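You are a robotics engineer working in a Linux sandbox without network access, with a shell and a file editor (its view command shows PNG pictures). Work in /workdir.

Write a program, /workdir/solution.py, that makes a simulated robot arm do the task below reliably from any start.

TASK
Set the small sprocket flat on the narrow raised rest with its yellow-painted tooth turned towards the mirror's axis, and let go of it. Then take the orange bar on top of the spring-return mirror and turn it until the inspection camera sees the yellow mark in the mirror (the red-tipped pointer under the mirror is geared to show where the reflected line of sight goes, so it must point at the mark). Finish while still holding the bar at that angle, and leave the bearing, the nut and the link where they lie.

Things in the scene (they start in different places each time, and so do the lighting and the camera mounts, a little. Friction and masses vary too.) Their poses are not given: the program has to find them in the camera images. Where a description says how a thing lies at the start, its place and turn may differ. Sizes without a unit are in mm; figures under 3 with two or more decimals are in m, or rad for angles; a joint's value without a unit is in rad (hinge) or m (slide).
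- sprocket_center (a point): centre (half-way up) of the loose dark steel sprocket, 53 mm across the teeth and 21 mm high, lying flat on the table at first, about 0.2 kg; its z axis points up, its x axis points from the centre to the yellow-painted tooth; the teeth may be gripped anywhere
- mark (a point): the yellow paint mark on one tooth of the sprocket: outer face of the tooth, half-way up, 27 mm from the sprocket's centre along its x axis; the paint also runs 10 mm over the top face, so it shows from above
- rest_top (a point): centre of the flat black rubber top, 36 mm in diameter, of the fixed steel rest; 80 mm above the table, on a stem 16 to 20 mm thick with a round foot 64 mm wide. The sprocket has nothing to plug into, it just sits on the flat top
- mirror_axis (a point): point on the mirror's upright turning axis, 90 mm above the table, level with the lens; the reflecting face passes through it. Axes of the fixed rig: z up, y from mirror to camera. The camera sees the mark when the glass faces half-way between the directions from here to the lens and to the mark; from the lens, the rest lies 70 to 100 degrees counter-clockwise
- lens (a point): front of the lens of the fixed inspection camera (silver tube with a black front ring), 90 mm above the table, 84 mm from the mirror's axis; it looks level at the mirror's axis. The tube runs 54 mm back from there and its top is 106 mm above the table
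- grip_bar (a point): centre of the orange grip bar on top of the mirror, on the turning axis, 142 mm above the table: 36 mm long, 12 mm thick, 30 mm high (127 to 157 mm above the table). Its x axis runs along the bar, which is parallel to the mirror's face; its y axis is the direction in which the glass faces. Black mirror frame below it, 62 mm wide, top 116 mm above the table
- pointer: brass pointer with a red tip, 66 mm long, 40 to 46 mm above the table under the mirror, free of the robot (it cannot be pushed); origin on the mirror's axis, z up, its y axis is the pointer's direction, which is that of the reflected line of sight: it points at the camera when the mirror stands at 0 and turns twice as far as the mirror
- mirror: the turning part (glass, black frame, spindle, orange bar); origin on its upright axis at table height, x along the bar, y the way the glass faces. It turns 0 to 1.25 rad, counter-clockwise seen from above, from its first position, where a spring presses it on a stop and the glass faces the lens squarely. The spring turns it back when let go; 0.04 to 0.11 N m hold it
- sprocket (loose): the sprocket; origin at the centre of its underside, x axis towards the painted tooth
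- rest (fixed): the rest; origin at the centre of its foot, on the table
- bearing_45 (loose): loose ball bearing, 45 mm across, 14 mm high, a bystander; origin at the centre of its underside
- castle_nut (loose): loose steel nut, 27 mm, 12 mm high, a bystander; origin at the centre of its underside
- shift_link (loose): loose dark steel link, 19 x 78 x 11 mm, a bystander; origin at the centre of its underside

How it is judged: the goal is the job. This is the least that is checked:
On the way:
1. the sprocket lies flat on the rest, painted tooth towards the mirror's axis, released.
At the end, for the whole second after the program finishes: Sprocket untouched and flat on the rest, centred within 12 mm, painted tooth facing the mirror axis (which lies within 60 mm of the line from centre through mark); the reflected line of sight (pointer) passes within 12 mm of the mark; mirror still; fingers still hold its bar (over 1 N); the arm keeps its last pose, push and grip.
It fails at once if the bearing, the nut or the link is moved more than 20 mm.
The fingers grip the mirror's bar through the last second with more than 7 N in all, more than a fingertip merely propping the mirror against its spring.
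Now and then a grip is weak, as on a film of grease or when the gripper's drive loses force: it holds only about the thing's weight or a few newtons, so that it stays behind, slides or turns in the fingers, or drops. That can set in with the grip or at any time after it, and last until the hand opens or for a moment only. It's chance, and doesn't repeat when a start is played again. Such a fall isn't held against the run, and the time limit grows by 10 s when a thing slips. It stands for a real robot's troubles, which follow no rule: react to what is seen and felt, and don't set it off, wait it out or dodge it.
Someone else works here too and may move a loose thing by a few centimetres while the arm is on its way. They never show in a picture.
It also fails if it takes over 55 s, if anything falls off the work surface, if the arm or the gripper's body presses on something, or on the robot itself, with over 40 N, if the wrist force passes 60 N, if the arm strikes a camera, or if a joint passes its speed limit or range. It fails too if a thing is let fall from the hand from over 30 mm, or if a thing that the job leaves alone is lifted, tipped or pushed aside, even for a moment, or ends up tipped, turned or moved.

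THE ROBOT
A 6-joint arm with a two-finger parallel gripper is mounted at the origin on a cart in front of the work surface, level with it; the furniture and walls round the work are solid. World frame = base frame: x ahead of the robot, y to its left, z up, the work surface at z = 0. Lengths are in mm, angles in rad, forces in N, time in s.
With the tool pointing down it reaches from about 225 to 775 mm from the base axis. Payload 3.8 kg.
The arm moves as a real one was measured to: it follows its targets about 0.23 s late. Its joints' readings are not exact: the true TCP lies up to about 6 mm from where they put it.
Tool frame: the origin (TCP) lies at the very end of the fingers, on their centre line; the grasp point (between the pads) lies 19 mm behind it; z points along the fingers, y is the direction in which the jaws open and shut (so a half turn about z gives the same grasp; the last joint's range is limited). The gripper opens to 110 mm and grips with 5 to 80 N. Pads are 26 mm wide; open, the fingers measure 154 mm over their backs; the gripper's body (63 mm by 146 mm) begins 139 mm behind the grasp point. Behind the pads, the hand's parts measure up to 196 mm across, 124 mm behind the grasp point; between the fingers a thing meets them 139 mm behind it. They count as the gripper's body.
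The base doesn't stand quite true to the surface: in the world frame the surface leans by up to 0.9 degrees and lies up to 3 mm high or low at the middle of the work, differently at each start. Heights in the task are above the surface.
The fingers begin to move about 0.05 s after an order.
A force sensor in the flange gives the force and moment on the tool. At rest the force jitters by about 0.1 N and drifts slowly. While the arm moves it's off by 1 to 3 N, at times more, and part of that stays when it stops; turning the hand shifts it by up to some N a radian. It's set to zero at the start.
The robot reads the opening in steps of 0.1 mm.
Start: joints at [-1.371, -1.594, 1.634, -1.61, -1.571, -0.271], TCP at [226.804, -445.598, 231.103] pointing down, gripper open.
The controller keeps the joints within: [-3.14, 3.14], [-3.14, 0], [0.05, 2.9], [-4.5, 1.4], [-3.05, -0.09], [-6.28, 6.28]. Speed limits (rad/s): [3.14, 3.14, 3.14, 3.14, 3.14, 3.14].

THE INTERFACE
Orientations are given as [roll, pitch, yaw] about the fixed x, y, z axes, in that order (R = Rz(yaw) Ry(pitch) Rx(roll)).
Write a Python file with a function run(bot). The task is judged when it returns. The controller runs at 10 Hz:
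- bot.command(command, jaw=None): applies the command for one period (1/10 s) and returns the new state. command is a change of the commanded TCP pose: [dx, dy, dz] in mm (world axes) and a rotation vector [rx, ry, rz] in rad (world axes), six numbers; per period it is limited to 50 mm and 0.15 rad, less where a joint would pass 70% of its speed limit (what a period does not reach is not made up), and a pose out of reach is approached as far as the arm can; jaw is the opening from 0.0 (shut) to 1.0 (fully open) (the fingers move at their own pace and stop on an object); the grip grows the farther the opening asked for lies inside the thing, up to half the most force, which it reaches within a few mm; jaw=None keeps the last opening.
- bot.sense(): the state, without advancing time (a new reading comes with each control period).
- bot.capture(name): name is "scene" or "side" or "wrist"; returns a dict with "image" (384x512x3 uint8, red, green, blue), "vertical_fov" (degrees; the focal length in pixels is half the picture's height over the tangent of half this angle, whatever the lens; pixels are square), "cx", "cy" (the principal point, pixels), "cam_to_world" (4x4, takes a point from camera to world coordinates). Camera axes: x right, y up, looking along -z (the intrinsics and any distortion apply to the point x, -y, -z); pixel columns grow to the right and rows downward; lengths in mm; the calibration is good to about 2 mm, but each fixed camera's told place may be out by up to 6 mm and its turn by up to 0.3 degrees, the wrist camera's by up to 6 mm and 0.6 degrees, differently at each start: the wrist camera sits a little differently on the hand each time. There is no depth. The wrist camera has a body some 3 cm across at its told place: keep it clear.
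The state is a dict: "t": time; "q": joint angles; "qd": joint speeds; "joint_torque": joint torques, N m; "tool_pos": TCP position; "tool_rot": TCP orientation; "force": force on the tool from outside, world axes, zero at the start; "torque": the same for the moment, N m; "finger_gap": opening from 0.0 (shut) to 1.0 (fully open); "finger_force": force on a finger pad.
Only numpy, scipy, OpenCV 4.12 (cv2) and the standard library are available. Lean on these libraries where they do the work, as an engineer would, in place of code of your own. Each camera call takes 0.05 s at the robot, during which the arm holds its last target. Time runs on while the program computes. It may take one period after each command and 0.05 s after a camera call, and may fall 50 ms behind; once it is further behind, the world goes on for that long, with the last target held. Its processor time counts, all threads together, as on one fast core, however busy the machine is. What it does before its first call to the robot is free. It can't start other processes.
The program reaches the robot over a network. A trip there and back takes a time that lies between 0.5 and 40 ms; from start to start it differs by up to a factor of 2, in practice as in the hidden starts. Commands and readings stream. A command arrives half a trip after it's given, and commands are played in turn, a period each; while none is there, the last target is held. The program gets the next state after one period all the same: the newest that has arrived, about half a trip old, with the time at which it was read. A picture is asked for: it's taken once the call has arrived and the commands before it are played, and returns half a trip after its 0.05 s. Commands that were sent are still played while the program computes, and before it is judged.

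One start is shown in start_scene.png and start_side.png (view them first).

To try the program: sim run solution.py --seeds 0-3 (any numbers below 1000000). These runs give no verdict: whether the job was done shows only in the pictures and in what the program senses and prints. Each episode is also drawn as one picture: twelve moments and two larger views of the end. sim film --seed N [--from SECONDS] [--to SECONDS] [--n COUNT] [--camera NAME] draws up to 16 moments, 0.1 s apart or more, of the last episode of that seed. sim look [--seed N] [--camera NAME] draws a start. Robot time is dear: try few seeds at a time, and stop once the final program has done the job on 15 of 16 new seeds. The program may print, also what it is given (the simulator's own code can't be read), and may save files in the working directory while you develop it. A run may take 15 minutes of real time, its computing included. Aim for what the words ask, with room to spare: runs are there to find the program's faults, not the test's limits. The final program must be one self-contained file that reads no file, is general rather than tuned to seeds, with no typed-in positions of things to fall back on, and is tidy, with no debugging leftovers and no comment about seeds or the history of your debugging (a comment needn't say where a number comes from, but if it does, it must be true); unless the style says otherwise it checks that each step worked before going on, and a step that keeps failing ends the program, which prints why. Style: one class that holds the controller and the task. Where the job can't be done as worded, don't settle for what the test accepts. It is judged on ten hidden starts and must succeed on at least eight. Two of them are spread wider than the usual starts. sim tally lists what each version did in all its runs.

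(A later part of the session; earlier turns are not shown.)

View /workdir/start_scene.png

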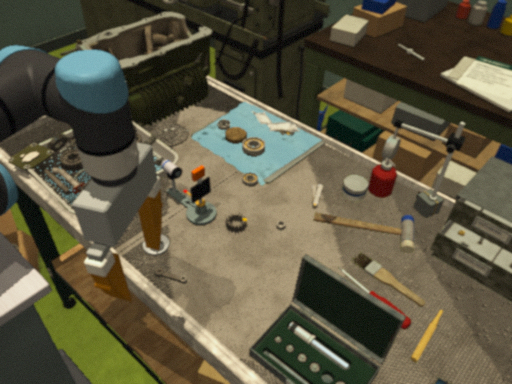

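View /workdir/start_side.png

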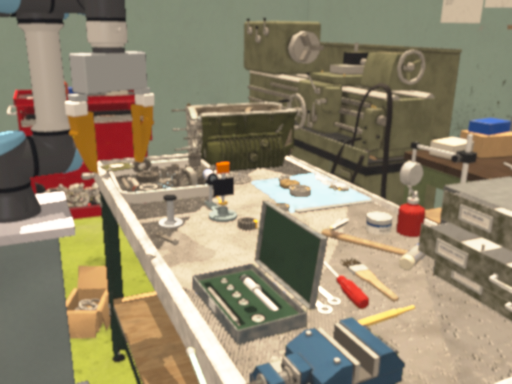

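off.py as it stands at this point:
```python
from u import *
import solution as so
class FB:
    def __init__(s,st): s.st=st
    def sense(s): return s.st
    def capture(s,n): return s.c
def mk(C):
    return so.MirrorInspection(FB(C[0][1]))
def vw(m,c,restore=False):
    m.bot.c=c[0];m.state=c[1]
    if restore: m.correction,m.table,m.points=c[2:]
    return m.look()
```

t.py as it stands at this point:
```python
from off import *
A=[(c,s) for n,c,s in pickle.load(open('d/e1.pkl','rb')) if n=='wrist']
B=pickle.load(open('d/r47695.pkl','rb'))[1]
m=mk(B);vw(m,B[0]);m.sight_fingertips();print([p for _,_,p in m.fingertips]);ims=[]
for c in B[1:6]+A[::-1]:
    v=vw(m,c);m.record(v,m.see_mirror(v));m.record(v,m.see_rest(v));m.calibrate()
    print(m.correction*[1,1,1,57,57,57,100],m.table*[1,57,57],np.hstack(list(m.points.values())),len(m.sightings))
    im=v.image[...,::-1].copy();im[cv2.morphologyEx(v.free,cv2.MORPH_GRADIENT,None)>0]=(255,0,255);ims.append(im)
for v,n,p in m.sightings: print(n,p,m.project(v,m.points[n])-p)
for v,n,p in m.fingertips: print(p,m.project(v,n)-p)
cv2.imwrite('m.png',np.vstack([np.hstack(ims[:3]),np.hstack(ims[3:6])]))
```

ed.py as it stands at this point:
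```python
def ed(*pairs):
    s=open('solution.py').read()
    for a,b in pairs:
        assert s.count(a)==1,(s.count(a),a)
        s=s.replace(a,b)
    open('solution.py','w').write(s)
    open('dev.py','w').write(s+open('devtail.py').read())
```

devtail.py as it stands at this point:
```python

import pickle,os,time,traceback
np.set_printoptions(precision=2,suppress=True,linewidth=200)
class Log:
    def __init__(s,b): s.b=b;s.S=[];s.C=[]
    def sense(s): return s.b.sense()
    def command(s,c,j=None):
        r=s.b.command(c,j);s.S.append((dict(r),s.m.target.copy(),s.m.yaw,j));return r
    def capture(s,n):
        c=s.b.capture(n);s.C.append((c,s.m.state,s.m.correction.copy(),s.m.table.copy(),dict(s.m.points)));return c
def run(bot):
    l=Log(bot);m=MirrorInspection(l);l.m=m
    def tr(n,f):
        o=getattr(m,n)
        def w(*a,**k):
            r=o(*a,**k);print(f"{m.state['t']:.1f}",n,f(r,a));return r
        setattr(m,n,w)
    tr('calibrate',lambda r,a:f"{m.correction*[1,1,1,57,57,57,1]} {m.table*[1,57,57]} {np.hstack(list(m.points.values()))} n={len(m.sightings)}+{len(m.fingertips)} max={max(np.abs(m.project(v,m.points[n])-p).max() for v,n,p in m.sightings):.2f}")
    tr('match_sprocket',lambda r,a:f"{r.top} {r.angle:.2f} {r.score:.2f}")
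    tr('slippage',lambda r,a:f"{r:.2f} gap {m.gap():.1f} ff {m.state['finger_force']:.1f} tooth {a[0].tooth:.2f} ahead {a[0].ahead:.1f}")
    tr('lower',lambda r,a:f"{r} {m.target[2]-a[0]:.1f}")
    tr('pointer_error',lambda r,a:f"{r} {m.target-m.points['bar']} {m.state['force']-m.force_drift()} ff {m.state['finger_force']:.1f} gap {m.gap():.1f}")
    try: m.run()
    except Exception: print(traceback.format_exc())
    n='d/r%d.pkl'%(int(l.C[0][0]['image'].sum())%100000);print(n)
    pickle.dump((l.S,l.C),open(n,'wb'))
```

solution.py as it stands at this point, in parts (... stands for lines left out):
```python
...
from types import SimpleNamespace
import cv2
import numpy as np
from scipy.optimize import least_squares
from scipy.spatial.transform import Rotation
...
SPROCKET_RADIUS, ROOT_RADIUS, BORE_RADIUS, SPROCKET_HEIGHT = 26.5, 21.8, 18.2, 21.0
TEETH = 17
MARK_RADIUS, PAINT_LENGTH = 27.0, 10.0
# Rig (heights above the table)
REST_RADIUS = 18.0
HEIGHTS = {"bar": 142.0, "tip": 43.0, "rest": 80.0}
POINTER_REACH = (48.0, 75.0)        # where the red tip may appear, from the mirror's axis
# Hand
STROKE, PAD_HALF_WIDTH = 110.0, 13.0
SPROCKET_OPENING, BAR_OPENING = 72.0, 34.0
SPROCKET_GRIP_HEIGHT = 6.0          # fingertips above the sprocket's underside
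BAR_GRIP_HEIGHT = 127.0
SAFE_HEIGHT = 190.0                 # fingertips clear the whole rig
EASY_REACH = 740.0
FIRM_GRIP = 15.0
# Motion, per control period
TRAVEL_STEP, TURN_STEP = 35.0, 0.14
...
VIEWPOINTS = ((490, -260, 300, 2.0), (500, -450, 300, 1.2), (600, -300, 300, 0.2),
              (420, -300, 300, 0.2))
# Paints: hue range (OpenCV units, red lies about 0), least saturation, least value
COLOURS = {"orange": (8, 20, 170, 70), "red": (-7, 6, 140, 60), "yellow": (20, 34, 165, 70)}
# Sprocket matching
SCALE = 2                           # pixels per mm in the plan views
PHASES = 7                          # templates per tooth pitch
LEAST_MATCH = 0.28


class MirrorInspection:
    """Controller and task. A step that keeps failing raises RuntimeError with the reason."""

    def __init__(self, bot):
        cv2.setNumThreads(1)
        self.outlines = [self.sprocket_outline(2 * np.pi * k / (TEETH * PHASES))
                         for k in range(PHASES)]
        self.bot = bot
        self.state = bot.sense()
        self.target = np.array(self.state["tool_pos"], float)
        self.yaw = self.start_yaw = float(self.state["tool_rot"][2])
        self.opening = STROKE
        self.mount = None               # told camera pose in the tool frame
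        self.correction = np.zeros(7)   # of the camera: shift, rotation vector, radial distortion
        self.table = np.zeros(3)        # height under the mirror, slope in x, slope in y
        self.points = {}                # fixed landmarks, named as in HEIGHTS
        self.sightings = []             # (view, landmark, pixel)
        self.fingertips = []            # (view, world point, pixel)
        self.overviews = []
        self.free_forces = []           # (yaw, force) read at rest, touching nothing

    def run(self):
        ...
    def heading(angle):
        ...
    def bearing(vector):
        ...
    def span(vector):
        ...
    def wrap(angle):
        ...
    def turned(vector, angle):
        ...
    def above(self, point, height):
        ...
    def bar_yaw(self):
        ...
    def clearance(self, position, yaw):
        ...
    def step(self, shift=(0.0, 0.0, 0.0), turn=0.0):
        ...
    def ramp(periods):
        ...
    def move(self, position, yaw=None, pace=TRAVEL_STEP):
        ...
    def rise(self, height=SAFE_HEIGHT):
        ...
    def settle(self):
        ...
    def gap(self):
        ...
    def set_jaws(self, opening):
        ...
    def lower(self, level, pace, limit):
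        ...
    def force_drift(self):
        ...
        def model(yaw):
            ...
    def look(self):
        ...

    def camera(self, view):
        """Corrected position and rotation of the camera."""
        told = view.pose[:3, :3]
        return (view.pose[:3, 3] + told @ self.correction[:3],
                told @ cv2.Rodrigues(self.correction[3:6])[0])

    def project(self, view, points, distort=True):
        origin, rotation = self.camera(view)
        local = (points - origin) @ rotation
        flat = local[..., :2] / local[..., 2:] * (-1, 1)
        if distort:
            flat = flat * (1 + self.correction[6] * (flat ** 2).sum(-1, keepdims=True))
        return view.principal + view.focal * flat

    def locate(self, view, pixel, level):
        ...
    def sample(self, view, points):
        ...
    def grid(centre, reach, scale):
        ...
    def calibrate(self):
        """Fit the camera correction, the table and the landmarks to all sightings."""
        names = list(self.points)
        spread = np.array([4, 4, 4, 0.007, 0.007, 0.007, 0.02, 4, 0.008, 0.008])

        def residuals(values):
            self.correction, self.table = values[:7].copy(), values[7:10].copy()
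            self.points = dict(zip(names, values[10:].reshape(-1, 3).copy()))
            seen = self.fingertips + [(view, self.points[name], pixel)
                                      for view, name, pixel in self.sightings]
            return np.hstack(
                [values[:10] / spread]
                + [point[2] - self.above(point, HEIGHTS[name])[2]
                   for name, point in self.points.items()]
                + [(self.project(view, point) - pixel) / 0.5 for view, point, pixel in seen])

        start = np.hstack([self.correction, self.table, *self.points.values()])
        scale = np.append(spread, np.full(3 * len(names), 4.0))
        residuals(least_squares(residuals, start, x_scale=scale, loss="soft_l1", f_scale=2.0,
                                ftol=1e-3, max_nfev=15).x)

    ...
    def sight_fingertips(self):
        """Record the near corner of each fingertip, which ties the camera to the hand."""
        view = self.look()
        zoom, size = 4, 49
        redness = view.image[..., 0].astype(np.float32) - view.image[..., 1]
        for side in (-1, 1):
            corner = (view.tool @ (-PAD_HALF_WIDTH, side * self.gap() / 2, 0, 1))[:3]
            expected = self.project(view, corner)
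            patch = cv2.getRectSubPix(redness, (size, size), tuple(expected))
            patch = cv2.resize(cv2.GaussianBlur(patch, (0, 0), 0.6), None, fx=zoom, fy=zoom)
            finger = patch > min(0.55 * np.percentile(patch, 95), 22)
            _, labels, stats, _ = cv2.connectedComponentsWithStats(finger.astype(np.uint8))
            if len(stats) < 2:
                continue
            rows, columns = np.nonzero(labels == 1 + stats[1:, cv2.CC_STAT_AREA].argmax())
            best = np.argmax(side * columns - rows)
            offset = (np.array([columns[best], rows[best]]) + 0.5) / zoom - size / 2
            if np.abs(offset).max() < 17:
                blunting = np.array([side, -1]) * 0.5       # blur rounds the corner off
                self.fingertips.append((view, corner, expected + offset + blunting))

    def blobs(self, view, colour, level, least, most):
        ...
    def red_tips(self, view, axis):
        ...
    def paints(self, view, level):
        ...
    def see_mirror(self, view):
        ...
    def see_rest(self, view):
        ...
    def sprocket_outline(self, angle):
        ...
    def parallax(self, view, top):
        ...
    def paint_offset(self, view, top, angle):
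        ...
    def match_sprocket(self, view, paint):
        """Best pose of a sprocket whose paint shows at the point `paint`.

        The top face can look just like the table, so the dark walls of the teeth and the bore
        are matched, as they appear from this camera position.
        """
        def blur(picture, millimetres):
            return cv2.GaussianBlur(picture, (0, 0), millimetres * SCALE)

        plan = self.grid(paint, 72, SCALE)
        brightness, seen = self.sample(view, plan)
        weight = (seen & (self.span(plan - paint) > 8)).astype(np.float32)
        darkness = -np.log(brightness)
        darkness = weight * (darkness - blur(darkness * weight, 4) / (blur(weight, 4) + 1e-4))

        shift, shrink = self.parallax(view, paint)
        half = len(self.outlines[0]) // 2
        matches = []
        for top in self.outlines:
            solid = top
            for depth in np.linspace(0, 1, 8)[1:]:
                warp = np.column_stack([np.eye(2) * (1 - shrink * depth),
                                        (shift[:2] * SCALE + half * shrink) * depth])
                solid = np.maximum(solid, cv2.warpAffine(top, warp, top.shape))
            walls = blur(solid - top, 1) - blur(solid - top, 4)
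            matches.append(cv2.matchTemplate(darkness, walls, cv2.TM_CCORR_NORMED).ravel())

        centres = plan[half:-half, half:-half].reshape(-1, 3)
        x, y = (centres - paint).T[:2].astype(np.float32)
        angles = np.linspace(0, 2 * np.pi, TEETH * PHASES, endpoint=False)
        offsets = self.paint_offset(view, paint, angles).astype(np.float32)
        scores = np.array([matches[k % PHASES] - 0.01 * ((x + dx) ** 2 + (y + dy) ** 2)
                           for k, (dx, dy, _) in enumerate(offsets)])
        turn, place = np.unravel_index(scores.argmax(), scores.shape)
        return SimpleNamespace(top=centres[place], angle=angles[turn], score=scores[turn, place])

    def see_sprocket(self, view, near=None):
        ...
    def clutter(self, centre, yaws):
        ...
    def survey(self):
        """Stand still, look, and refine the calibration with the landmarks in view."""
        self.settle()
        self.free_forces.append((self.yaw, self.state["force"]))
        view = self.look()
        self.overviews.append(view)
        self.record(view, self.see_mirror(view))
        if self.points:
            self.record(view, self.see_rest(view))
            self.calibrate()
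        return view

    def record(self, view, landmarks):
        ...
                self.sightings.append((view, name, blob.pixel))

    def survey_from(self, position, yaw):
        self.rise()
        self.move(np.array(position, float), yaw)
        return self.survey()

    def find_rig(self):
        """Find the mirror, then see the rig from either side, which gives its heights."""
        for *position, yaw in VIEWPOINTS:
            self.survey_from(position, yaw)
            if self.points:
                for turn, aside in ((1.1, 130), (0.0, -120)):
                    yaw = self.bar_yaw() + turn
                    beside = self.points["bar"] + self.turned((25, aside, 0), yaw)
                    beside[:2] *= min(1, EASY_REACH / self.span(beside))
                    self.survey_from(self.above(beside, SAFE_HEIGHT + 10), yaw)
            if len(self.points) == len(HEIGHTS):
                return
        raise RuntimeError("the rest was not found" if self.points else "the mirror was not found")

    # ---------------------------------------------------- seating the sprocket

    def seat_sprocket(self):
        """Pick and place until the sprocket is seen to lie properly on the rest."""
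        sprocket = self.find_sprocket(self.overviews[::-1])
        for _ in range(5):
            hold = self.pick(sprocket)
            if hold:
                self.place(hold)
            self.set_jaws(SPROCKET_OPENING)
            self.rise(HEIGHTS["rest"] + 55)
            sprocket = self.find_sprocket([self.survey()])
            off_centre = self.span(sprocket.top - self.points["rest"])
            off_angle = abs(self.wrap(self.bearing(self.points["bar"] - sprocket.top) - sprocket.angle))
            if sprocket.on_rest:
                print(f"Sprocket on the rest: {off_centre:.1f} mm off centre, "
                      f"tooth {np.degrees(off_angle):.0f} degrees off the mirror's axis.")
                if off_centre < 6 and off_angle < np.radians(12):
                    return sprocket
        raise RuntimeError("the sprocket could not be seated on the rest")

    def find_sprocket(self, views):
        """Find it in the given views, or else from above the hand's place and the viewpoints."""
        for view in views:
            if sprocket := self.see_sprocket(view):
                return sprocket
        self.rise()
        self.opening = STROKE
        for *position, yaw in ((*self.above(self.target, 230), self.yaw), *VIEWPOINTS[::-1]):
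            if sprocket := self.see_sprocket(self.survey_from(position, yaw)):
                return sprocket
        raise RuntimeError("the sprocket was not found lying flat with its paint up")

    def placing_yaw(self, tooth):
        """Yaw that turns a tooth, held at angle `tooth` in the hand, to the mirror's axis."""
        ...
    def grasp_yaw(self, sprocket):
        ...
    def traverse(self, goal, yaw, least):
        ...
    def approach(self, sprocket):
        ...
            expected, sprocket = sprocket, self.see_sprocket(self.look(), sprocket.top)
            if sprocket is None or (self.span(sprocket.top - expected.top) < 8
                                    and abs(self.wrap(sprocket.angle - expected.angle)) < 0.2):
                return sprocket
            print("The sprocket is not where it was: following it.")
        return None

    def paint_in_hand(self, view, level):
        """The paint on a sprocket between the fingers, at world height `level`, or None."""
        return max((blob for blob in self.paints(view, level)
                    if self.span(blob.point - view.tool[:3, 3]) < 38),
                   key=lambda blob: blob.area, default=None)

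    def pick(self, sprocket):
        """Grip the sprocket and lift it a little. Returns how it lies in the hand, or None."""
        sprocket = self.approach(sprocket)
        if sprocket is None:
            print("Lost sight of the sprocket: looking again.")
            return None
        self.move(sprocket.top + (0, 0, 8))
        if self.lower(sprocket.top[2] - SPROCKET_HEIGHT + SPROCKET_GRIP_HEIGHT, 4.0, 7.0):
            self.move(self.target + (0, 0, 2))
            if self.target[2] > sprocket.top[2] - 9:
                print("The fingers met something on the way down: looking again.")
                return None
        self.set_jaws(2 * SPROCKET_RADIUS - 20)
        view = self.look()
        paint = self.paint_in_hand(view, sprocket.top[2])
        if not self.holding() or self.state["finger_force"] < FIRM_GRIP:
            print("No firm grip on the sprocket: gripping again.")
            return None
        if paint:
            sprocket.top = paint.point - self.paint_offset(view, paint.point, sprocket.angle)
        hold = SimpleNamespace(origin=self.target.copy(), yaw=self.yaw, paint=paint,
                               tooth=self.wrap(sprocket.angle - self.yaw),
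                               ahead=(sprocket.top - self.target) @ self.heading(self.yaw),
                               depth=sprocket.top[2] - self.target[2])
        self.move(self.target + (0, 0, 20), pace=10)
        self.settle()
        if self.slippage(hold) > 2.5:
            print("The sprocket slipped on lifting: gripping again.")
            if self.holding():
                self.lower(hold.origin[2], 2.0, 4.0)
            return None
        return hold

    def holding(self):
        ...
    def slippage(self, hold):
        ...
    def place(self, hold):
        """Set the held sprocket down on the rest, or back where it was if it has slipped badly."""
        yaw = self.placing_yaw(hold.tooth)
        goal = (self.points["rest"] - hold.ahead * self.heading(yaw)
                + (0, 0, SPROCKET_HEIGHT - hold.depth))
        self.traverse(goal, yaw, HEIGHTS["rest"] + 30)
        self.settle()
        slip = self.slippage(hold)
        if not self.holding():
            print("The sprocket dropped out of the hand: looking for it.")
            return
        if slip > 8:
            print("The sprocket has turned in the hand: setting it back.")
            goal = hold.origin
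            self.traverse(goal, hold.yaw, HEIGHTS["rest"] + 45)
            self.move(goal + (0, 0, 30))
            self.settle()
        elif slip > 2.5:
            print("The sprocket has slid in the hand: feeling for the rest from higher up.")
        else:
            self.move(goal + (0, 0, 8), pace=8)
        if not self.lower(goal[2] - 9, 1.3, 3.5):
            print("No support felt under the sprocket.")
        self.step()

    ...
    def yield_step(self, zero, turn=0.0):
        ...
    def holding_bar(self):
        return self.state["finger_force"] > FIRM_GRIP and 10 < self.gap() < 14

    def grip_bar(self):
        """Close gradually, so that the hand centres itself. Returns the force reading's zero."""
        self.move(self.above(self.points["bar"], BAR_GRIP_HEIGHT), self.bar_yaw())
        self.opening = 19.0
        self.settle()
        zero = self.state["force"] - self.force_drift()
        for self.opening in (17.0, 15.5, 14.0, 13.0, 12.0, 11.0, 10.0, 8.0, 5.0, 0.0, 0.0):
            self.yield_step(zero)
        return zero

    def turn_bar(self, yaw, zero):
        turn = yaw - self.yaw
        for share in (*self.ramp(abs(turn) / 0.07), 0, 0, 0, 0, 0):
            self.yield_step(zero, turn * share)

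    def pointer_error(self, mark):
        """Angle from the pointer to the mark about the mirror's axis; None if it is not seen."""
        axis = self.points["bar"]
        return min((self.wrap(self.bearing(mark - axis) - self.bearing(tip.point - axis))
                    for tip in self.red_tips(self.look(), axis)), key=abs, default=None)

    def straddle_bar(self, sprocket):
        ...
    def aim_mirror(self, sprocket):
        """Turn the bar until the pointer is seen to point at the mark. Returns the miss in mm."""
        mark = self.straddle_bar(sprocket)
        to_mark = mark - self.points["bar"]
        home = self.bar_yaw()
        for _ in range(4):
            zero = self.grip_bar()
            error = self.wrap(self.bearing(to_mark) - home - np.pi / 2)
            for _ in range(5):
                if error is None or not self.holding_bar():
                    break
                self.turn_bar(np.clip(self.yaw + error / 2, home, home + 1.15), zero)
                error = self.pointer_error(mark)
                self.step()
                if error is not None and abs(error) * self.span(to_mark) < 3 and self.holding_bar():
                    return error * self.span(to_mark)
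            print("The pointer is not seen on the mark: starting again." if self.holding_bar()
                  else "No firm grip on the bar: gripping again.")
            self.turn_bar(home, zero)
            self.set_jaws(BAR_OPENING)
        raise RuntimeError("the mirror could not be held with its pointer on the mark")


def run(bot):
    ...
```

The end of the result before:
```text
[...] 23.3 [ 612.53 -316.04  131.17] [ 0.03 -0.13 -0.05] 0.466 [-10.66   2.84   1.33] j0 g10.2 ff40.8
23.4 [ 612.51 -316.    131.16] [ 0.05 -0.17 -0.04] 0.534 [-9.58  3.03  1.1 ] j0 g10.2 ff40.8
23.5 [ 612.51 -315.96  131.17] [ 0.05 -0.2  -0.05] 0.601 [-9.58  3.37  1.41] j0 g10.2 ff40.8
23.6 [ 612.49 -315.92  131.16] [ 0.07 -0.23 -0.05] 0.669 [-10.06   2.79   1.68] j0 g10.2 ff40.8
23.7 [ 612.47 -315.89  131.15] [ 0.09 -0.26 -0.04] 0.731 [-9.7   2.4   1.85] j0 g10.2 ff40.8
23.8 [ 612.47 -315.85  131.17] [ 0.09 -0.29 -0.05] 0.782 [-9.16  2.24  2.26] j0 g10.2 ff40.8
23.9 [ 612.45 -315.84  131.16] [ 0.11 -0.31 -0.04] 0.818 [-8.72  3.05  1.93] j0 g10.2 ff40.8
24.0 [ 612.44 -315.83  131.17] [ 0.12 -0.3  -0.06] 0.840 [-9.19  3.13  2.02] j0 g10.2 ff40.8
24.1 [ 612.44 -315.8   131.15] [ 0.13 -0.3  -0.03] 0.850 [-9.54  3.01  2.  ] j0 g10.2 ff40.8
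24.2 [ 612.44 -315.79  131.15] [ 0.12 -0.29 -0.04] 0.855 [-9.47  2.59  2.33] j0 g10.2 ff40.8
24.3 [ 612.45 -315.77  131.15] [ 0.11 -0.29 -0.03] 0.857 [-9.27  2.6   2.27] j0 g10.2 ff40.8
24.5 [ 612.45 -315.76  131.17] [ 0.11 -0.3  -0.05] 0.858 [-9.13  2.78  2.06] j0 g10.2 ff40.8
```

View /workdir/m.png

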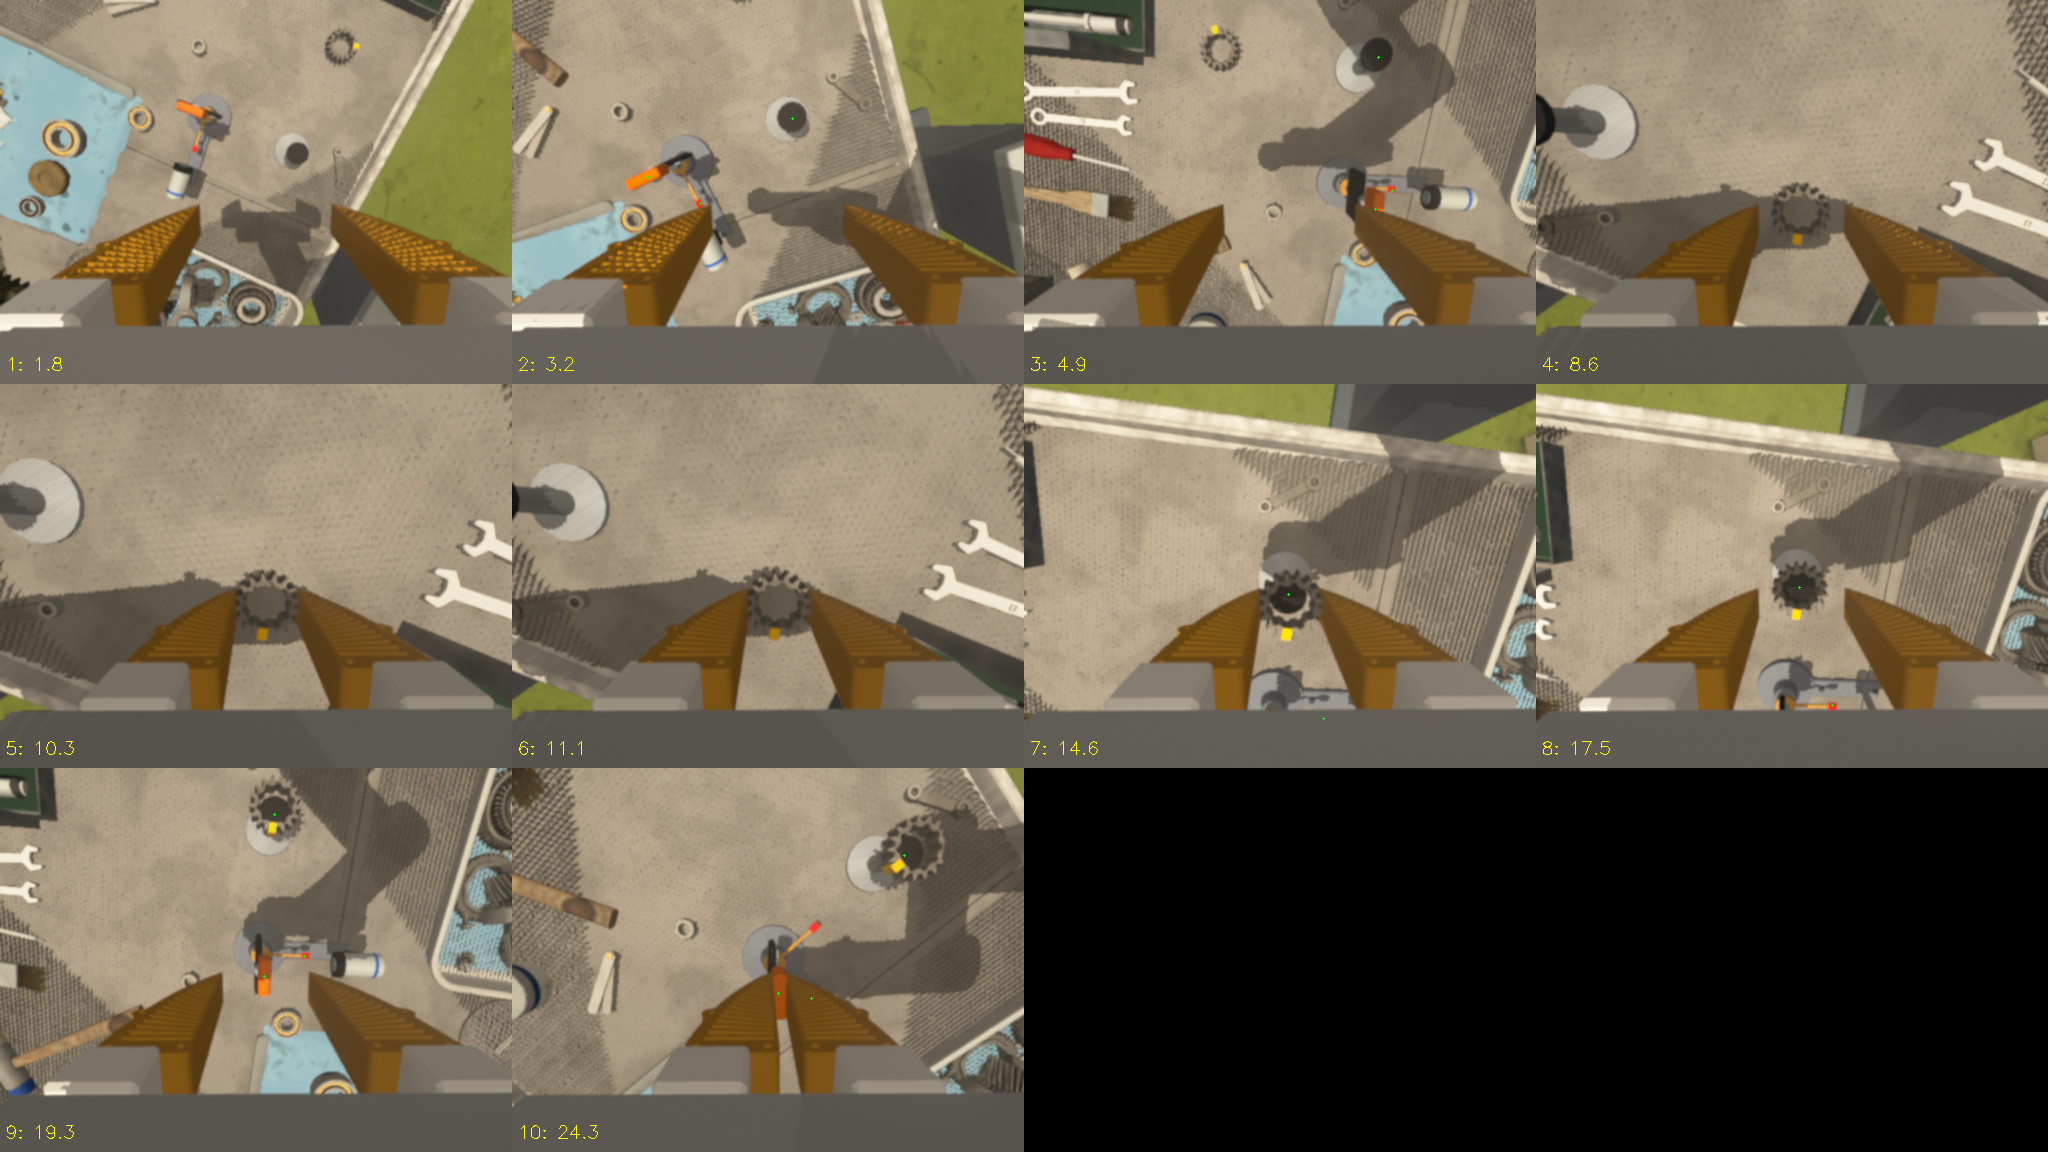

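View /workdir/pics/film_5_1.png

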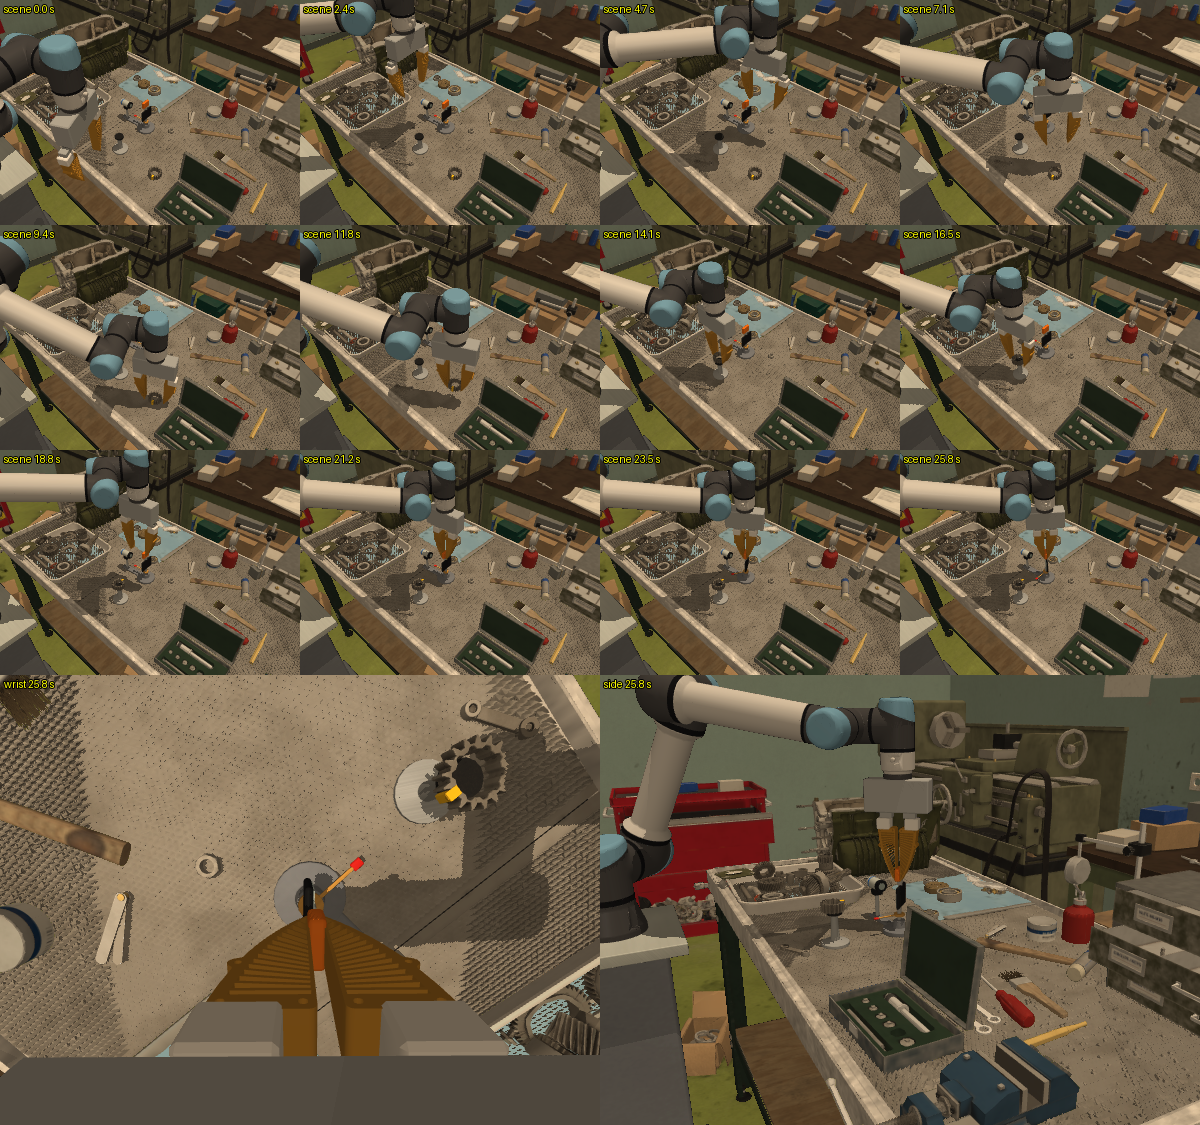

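```bash
cd /workdir; cat > t.py <<'E'
from off import *
for name in('47695','19532'):
    C=pickle.load(open(f'd/r{name}.pkl','rb'))[1]
    if name=='47695': C=C+[(c,s) for n,c,s in pickle.load(open('d/e1.pkl','rb')) if n=='wrist']
    m=mk(C);G=[];W=[]
    for c in C:
        v=vw(m,c);g=m.gap()
        if g<20: continue
        e=[m.project(v,(v.tool@(-3,s*g/2,0,1))[:3]) for s in(1,-1)]
        im=v.image[212:222].astype(float).mean(0);r=im[:,0]-im[:,1];o=[]
        for p,d in zip(e,(-1,1)):
            xs=int(p[0])+d*np.arange(-9,14);a=r[xs];lv=(np.median(a[:3])+np.median(a[-4:]))/2;i=np.argmax(a>lv)
            o.append(xs[i]-d*(a[i]-lv)/(a[i]-a[i-1]))
        w=(o[1]-o[0])/(e[1][0]-e[0][0])*g;G.append(g);W.append(w)
    print(np.array(G),np.array(W),np.polyfit(G,W,1)*[1000,1],sep='\n')
E
python3 t.py
```

```text
[110.02 110.02 110.02 110.02  72.03  48.74  48.74  48.74  72.03  72.03 110.02 110.02 110.02 110.02 110.02  32.97  52.8 ]
[111.43 111.68 111.24 111.44  72.82  52.01  52.06  51.98  72.77  73.17 111.43 111.68 110.49 111.44 111.44  27.83  53.18]
[1012.58    0.1 ]
[110.02 110.02 110.02 110.02  72.03  48.86  48.86  48.86  72.03  72.03]
[109.64 111.88 111.58 111.45  72.96  52.91  52.96  52.76  74.1   74.2 ]
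[956.92   5.63]
```

```bash
cd /workdir; python3 - <<'E'
from ed import ed
s=open('solution.py').read()
def between(a,b): return s[s.index(a):s.index(b)]
ed(("blunting = np.array([side, -1]) * 0.5       #","blunting = np.array([side, -0.3])       #"),
("""        self.table = np.zeros(3) ""","""        self.lean = np.zeros(2)         # of the true hand against its reading, about x and y
        self.table = np.zeros(3) """),
("        self.overviews = []\n","        self.touches = []               # points where the fingertips felt the table\n        self.overviews = []\n        self.rest_bare = True\n"),
(between("        told = view.pose[:3, :3]","    def project("),'''        lean = cv2.Rodrigues(np.append(self.lean, 0.0))[0]
        tcp, told = view.tool[:3, 3], view.pose[:3, :3]
        return (tcp + lean @ (view.pose[:3, 3] - tcp + told @ self.correction[:3]),
                lean @ told @ cv2.Rodrigues(self.correction[3:6])[0])

'''),
(between("        spread = np.array([4,","        scale = np.append(spread"),'''        spread = np.array([4, 4, 4, 0.007, 0.007, 0.007, 0.02, 0.004, 0.004, 6, 0.008, 0.008])

        def residuals(values):
            self.correction, self.lean, self.table, points = np.split(values.copy(), [7, 9, 12])
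            self.points = dict(zip(names, points.reshape(-1, 3)))
            levels = ([(point, HEIGHTS[name]) for name, point in self.points.items()]
                      + [(point, 0.0) for point in self.touches])
            return np.hstack(
                [values[:len(spread)] / spread]
                + [point[2] - self.above(point, height)[2] for point, height in levels]
                + [(self.project(view, point) - pixel) / 0.7
                   for view, point, pixel in self.fingertips]
                + [(self.project(view, self.points[name]) - pixel) / 0.4
                   for view, name, pixel in self.sightings])

        start = np.hstack([self.correction, self.lean, self.table, *self.points.values()])
'''),
("""        weight = (seen & (self.span(plan - paint) > 8)).astype(np.float32)
""","""        rest = self.locate(view, self.project(view, self.points["rest"]), paint[2])
        weight = (seen & (self.span(plan - paint) > 8)
                  & (self.span(plan - rest) > REST_RADIUS)).astype(np.float32)
"""),
("LEAST_MATCH = 0.28","LEAST_MATCH = 0.25"),
("""        if self.points:
            self.record(view, self.see_rest(view))
""","""        if self.points:
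            if self.rest_bare:
                self.record(view, self.see_rest(view))
"""),
("(25, aside, 0)","(75, aside, 0)"),
("((1.1, 130), (0.0, -120))","((1.1, 100), (0.0, -100))"),
("""            if len(self.points) == len(HEIGHTS):
                return
""","""            if len(self.points) == len(HEIGHTS):
                self.opening = SPROCKET_OPENING
                self.move(self.above(self.points["rest"], SAFE_HEIGHT), self.placing_yaw(0.0))
                self.move(self.points["rest"] + (0, 0, 45))
                self.survey()
                return
"""),
("then see the rig from either side, which gives its heights.","see the rig from either side for its heights, and the rest from close."),
(between("    def seat_sprocket(","    def find_sprocket("),'''    def seat_sprocket(self):
        """Pick and place until the sprocket, seen from above the bar, lies properly on the rest."""
        sprocket = self.find_sprocket(self.overviews[::-1])
        for _ in range(6):
            hold = self.pick(sprocket)
            placed = hold is not None and self.place(hold)
            self.set_jaws(SPROCKET_OPENING)
            if placed:
                view = self.survey_bar()
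            else:
                self.rise(self.target[2] + 50 if self.target[2] < 100 else SAFE_HEIGHT)
                view = self.survey()
            sprocket = self.find_sprocket([view])
            if self.seated(sprocket):
                return sprocket
        raise RuntimeError("the sprocket could not be seated on the rest")

    def seated(self, sprocket, slack=1.0):
        if not sprocket.on_rest:
            return False
        off_centre = self.span(sprocket.top - self.points["rest"])
        to_axis = self.bearing(self.points["bar"] - sprocket.top)
        off_angle = np.degrees(abs(self.wrap(to_axis - sprocket.angle)))
        print(f"Sprocket on the rest: {off_centre:.1f} mm off centre, "
              f"tooth {off_angle:.0f} degrees off the mirror's axis.")
        return off_centre < 6 * slack and off_angle < 11 * slack

'''),
("""        for view in views:
            if sprocket := self.see_sprocket(view):
                return sprocket
""","""        fits = [fit for fit in map(self.see_sprocket, views) if fit]
        if fits:
            best = max(fit.score for fit in fits)
            return next(fit for fit in fits if fit.score > 0.7 * best)
"""),
("Find it in the given views, or else from above the hand's place and the viewpoints.","Find it in the given views, newest first, or else from higher up and the viewpoints."),
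("    def find_rig(self):",'''    def survey_bar(self):
        return self.survey_from(self.above(self.points["bar"], SAFE_HEIGHT), self.bar_yaw())

    def find_rig(self):'''),
(between("        self.move(sprocket.top + (0, 0, 8))","        self.set_jaws(2 * SPROCKET_RADIUS - 20)"),'''        if not self.straddle_sprocket(sprocket):
            print("The fingers met something on the way down: looking again.")
            return None
'''),
("    def paint_in_hand(",'''    def straddle_sprocket(self, sprocket):
        """Bring the open fingers down round the sprocket, taking the table's height by touch."""
        self.move(sprocket.top + (0, 0, 11))
        base = sprocket.top[2] - SPROCKET_HEIGHT
        if self.lower(base + SPROCKET_GRIP_HEIGHT + 1, 3.0, 5.0):
            self.move(self.target + (0, 0, 2))
            return self.target[2] < sprocket.top[2] - 9
        if not sprocket.on_rest and not self.touches:
            if self.lower(base - 6, 1.0, 3.0):
                self.touches.append(self.target.copy())
                self.calibrate()
                base = self.target[2]
                sprocket.top[2] = base + SPROCKET_HEIGHT
            self.move(np.append(self.target[:2], base + SPROCKET_GRIP_HEIGHT))
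            self.settle()
        return True

    def paint_in_hand('''),
("SPROCKET_GRIP_HEIGHT = 6.0","SPROCKET_GRIP_HEIGHT = 4.0"),
("""on the rest, or back where it was if it has slipped badly.\"\"\"
""","""on the rest (True), or back if it has slipped badly.\"\"\"
        self.rest_bare = False
"""),
("""looking for it.")
            return
""","""looking for it.")
            return False
"""),
("""            self.move(goal + (0, 0, 8), pace=8)
        if not self.lower(goal[2] - 9, 1.3, 3.5):
            print("No support felt under the sprocket.")
        self.step()
""","""            self.move(goal + (0, 0, 7), pace=8)
        if not self.lower(goal[2] - 9, 1.0, 3.5):
            print("No support felt under the sprocket.")
        self.step()
        self.step()
        return slip <= 8
"""),
("10 < self.gap() < 14","7 < self.gap() < 14"),
(between("    def pointer_error(","            print(\"The pointer is not seen"),'''    def to_mark(self, sprocket):
        """From the mirror's axis to the mark."""
        return sprocket.top + MARK_RADIUS * self.heading(sprocket.angle) - self.points["bar"]

    def pointer_error(self, sprocket):
        """Angle from the pointer to the mark about the mirror's axis; None if it is not seen."""
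        view, axis = self.look(), self.points["bar"]
        sprocket = self.see_sprocket(view, sprocket.top)
        if sprocket is None:
            return None
        if not self.seated(sprocket, slack=1.6):
            raise RuntimeError("the sprocket no longer lies properly on the rest")
        return min((self.wrap(self.bearing(self.to_mark(sprocket)) - self.bearing(tip.point - axis))
                    for tip in self.red_tips(view, axis)), key=abs, default=None)

    def straddle_bar(self):
        """Bring the open fingers down round the bar."""
        for attempt in range(3):
            if attempt or self.span(self.target - self.points["bar"]) > 8:
                self.survey_bar()
            self.opening = BAR_OPENING
            self.move(self.above(self.points["bar"], 168), self.bar_yaw())
            if not self.lower(self.above(self.points["bar"], BAR_GRIP_HEIGHT)[2], 6.0, 8.0):
                return
        raise RuntimeError("the fingers keep meeting something on the way down to the bar")

    def aim_mirror(self, sprocket):
        """Turn the bar until the pointer is seen to point at the mark. Returns the miss in mm."""
        self.straddle_bar()
        to_mark = self.to_mark(sprocket)
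        home = self.bar_yaw()
        for _ in range(4):
            zero = self.grip_bar()
            error = self.wrap(self.bearing(to_mark) - home - np.pi / 2)
            for _ in range(5):
                if error is None or not self.holding_bar():
                    break
                self.turn_bar(np.clip(self.yaw + error / 2, home, home + 1.15), zero)
                error = self.pointer_error(sprocket)
                self.step()
                if error is not None and abs(error) * self.span(to_mark) < 3 and self.holding_bar():
                    return error * self.span(to_mark)
'''),
("""        self.move(self.above(self.points["bar"], BAR_GRIP_HEIGHT), self.bar_yaw())
        self.opening = 19.0
""","""        self.opening = 19.0
"""),
("10.0, 8.0, 5.0, 0.0, 0.0)","10.0, 8.0, 0.0)"),
)
E
sed -i 's/m.correction\*\[1,1,1,57,57,57,1\]}/m.correction*[1,1,1,57,57,57,100]} {m.lean*57}/' devtail.py; cat solution.py devtail.py >dev.py; sim run dev.py --seeds 2-4
```

```text
seed 2: ran (31.67 s, 0.47 s of it while the program computed)
  peaks (forces smoothed over 0.04 s; joint_speed as a share of its limit): {'wrist_N': 16.86, 'joint_speed': 0.5}; upsets: ['sprocket was moved 19 mm at 8.3 s']
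  printed:
    1.8 calibrate [-1.86  4.09 -1.06  0.15  0.1   0.3   0.09] [ 0.01 -0.02] [-0.  0.  0.] [ 630.03 -279.83  142.    646.06 -220.55   43.    490.57 -215.68   80.  ] n=3+2 max=0.00
    3.5 calibrate [-1.65  4.12 -1.33  0.14  0.14  0.3   0.02] [0.03 0.05] [ 3.92  0.24 -0.1 ] [ 628.43 -280.67  146.45  644.8  -221.33   46.94  491.   -215.33   82.77] n=6+2 max=0.39
    5.2 calibrate [-1.43  4.19 -2.09  0.05  0.16 -0.04 -0.33] [0.17 0.05] [ 2.79  0.46 -0.22] [ 627.87 -280.09  145.91  644.83 -220.67   45.62  490.36 -214.02   80.5 ] n=9+2 max=0.66
    7.1 calibrate [-1.24  3.95 -2.37  0.09  0.17  0.03  0.02] [0.12 0.06] [ 1.74  0.64 -0.27] [ 627.99 -279.99  145.1   644.87 -220.62   44.61  489.98 -213.93   78.67] n=10+2 max=0.60
    7.1 match_sprocket [ 552.42 -404.24   22.27] 2.01 0.21
    7.1 match_sprocket [ 644.74 -288.38   22.71] 2.64 0.09
    7.1 match_sprocket [ 615.66 -279.36   22.86] 6.23 0.11
    7.1 match_sprocket [ 558.3  -394.95   22.24] 2.53 0.68
    7.1 match_sprocket [ 622.18 -247.1    22.75] 5.33 0.12
    7.1 match_sprocket [ 558.08 -396.05   22.26] 2.53 0.38
    7.1 match_sprocket [ 643.61 -297.14   22.73] 2.43 0.11
    11.0 match_sprocket [ 575.23 -406.41   22.5 ] 2.59 0.42
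    The sprocket is not where it was: following it.
    12.3 match_sprocket [ 575.41 -406.36   22.5 ] 2.59 0.51
    14.0 lower False 0.0
    14.7 lower True 7.7
    14.7 calibrate [-1.29  4.01 -1.93  0.07  0.16  0.03 -0.01] [0.14 0.07] [ 2.61  0.63 -0.43] [ 627.87 -280.01  145.79  644.75 -220.63   45.29  489.91 -213.91   79.23] n=10+2 max=0.60
    16.3 slippage 0.05 gap 48.6 ff 40.0 tooth -0.09 ahead -1.7
    20.2 slippage 0.59 gap 48.6 ff 40.0 tooth -0.09 ahead -1.7
    22.1 lower True 13.6
    24.6 calibrate [-1.04  4.05 -1.92  0.07  0.2   0.02 -0.02] [0.13 0.1 ] [ 2.62  0.63 -0.43] [ 627.72 -280.12  145.81  644.75 -220.71   45.31  489.86 -213.89   79.23] n=12+2 max=0.55
    24.6 match_sprocket [ 475.27 -206.25   21.7 ] 6.02 0.11
    24.6 match_sprocket [ 491.07 -214.14  100.23] 5.81 0.61
    24.6 match_sprocket [ 656.07 -266.65   23.58] 3.22 0.08
    24.6 match_sprocket [ 629.08 -256.93   23.5 ] 0.84 0.13
    Sprocket on the rest: 1.2 mm off centre, tooth 1 degrees off the mirror's axis.
    26.2 lower False 0.0
    29.3 match_sprocket [ 499.36 -217.03   21.5 ] 1.85 0.12
    29.3 match_sprocket [ 491.14 -213.73  100.23] 5.81 0.51
    Sprocket on the rest: 1.3 mm off centre, tooth 1 degrees off the mirror's axis.
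    29.3 pointer_error 0.04600131462174817 [  0.    -0.25 -16.19] [ 0.21 -3.6  -1.22] ff 40.0 gap 10.4
    30.2 match_sprocket [ 499.46 -216.87   21.5 ] 1.85 0.12
    30.2 match_sprocket [ 491.1  -213.97  100.23] 5.81 0.50
    Sprocket on the rest: 1.2 mm off centre, tooth 1 degrees off the mirror's axis.
    30.2 pointer_error -0.00286225960691322 [  0.    -0.35 -16.19] [-0.21 -3.21 -1.16] ff 40.0 gap 10.4
    Done: holding the bar, the pointer passes 0.4 mm from the mark.
    d/r48688.pkl
seed 3: ran (45.31 s, 0.34 s of it while the program computed)
  peaks (forces smoothed over 0.04 s; joint_speed as a share of its limit): {'wrist_N': 21.12, 'joint_speed': 0.43}; upsets: ['sprocket was moved 25 mm at 4.2 s']
  printed:
    1.8 calibrate [-0.53  0.85 -3.65  0.04  0.05  0.15  0.15] [ 0.01 -0.01] [0. 0. 0.] [ 553.43 -358.93  142.    559.48 -297.9    43.    387.   -339.03   80.  ] n=3+2 max=0.00
    3.4 calibrate [-1.77  0.46 -4.35  0.12 -0.32  0.1   0.47] [-0.08  0.  ] [ 3.07  0.   -0.01] [ 552.22 -359.63  145.21  557.5  -299.26   46.    386.5  -340.04   83.05] n=6+2 max=0.31
    5.1 calibrate [-1.36  0.4  -4.59  0.15 -0.28 -0.45  0.18] [ 0.08 -0.01] [ 1.96  0.   -0.06] [ 550.91 -359.78  144.31  556.94 -299.21   44.6   385.11 -338.45   81.91] n=8+2 max=0.32
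    7.0 calibrate [-0.93  0.05 -5.43  0.19 -0.25 -0.33 -0.97] [-0.02  0.1 ] [-0.21  1.38 -0.06] [ 550.94 -359.69  143.12  556.64 -299.11   42.98  382.04 -339.77   74.13] n=9+2 max=0.54
    7.0 match_sprocket [ 433.6  -504.63   18.57] 0.69 0.51
    7.0 match_sprocket [ 538.96 -349.06   20.95] 5.65 0.16
    7.0 match_sprocket [ 539.66 -335.54   20.87] 5.44 0.11
    7.0 match_sprocket [ 446.48 -527.55   18.9 ] 0.69 0.71
    7.0 match_sprocket [ 530.51 -356.91   20.84] 0.16 0.19
    9.2 match_sprocket [ 433.72 -505.61   18.5 ] 0.69 0.43
    11.0 lower False 0.0
    11.7 lower True 7.5
    11.7 calibrate [-1.04  0.06 -4.9   0.18 -0.26 -0.34 -1.25] [-0.02  0.14] [ 0.85  1.28 -0.2 ] [ 550.8  -359.76  144.03  556.44 -299.18   43.9   381.89 -339.81   75.1 ] n=9+2 max=0.50
    13.2 slippage 0.08 gap 48.6 ff 40.0 tooth 0.28 ahead -1.2
    15.3 slippage 0.59 gap 48.6 ff 40.0 tooth 0.28 ahead -1.2
    16.8 lower True 11.7
    19.4 calibrate [-1.17 -0.24 -4.84  0.24 -0.28 -0.34 -0.78] [0.01 0.16] [ 0.82  1.29 -0.21] [ 550.8  -359.64  143.88  556.44 -299.31   43.92  381.9  -339.82   74.99] n=11+2 max=0.61
    19.4 match_sprocket [ 361.09 -334.38   18.03] 6.18 0.19
    19.4 match_sprocket [ 381.16 -339.51   95.99] 6.18 0.32
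    Sprocket on the rest: 0.8 mm off centre, tooth 1 degrees off the mirror's axis.
    20.9 lower False 0.0
    24.1 match_sprocket [ 349.2  -322.09   17.72] 0.00 0.18
    24.1 match_sprocket [ 381.19 -339.64   95.99] 6.18 0.21
    24.1 pointer_error None [  0.    -0.37 -16.08] [ 1.24 -3.04 -1.97] ff 40.0 gap 10.3
    The pointer is not seen on the mark: starting again.
    29.9 match_sprocket [ 348.82 -322.12   17.73] 0.00 0.19
    29.9 match_sprocket [ 380.8  -339.68   95.99] 6.18 0.20
    29.9 pointer_error None [  0.    -0.48 -16.08] [ 2.14 -1.89 -2.3 ] ff 40.0 gap 10.3
    The pointer is not seen on the mark: starting again.
    35.7 match_sprocket [ 348.77 -322.2    17.73] 0.00 0.19
    35.7 match_sprocket [ 381.27 -339.75   95.99] 6.18 0.20
    35.7 pointer_error None [  0.    -0.54 -16.08] [ 1.81 -1.73 -2.27] ff 40.0 gap 10.3
    The pointer is not seen on the mark: starting again.
    41.4 match_sprocket [ 349.22 -322.19   17.72] 0.00 0.19
    41.4 match_sprocket [ 381.23 -339.74   95.99] 6.18 0.20
    41.4 pointer_error None [  0.    -0.54 -16.08] [ 1.97 -1.9  -3.19] ff 40.0 gap 10.3
    The pointer is not seen on the mark: starting again.
    Stopped: the mirror could not be held with its pointer on the mark.
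    d/r21440.pkl
seed 4: ran (25.5 s, 0.23 s of it while the program computed)
  peaks (forces smoothed over 0.04 s; joint_speed as a share of its limit): {'wrist_N': 23.11, 'joint_speed': 0.57}
  printed:
    1.8 calibrate [-0.38 -1.01  0.37 -0.04  0.01 -0.   -0.01] [-0. -0.] [-0.  0.  0.] [ 673.44 -248.12  142.    688.34 -189.59   43.    526.45 -206.76   80.  ] n=3+2 max=0.00
    3.6 calibrate [-0.34 -1.99  0.44  0.26 -0.   -0.28 -0.33] [-0.03  0.04] [ 4.94  0.44 -0.08] [ 671.57 -251.66  147.67  686.84 -193.87   48.16  527.4  -208.41   82.97] n=6+2 max=0.49
    5.3 calibrate [-0.25 -1.26  0.23  0.07 -0.03 -0.56  0.44] [-0.02  0.01] [ 2.49  0.44 -0.11] [ 671.49 -251.71  145.29  687.11 -193.41   45.58  526.81 -207.29   80.48] n=7+2 max=0.47
    7.1 calibrate [-0.3  -1.28  0.03  0.06 -0.03 -0.62  0.18] [0.03 0.03] [ 2.21  0.48 -0.11] [ 671.49 -251.61  145.05  687.15 -193.19   45.32  526.78 -206.87   80.03] n=8+2 max=0.42
    7.1 match_sprocket [ 442.87 -493.43   21.81] 1.06 0.73
    7.1 match_sprocket [ 441.4  -491.39   21.82] 1.06 0.74
    7.1 match_sprocket [ 704.95 -256.97   23.29] 2.85 0.14
    7.1 match_sprocket [ 441.52 -491.88   21.81] 1.06 0.73
    9.9 match_sprocket [ 442.41 -490.52   21.81] 1.06 0.68
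    11.3 lower True 2.6
    12.6 slippage 0.06 gap 48.9 ff 40.0 tooth -0.09 ahead -0.2
    15.1 slippage 0.20 gap 48.9 ff 40.0 tooth -0.09 ahead -0.2
    16.9 lower True 6.8
    19.4 calibrate [ 0.08 -1.83 -0.64  0.13  0.05 -0.59 -0.06] [0.08 0.03] [ 2.29  0.54 -0.12] [ 671.35 -251.03  145.18  687.39 -192.91   45.45  526.96 -206.8    79.86] n=10+2 max=0.47
    19.4 match_sprocket [ 512.2  -197.6    21.88] 5.86 0.16
    19.4 match_sprocket [ 524.73 -205.7   100.86] 6.02 0.58
    Sprocket on the rest: 2.5 mm off centre, tooth 2 degrees off the mirror's axis.
    20.9 lower False 0.0
    24.0 match_sprocket [ 501.25 -187.15   21.77] 0.00 0.09
    24.0 match_sprocket [ 524.36 -205.56  100.86] 6.02 0.50
    Sprocket on the rest: 2.9 mm off centre, tooth 2 degrees off the mirror's axis.
    24.0 pointer_error 0.017700743067956548 [  0.    -0.05 -15.89] [ 0.78 -2.58 -1.  ] ff 40.0 gap 10.5
    Done: holding the bar, the pointer passes 2.2 mm from the mark.
    d/r13734.pkl
seed 2 drawn, picture: /workdir/pics/film_8_2.png
seed 3 drawn, picture: /workdir/pics/film_8_3.png
seed 4 drawn, picture: /workdir/pics/film_8_4.png
3 run
```

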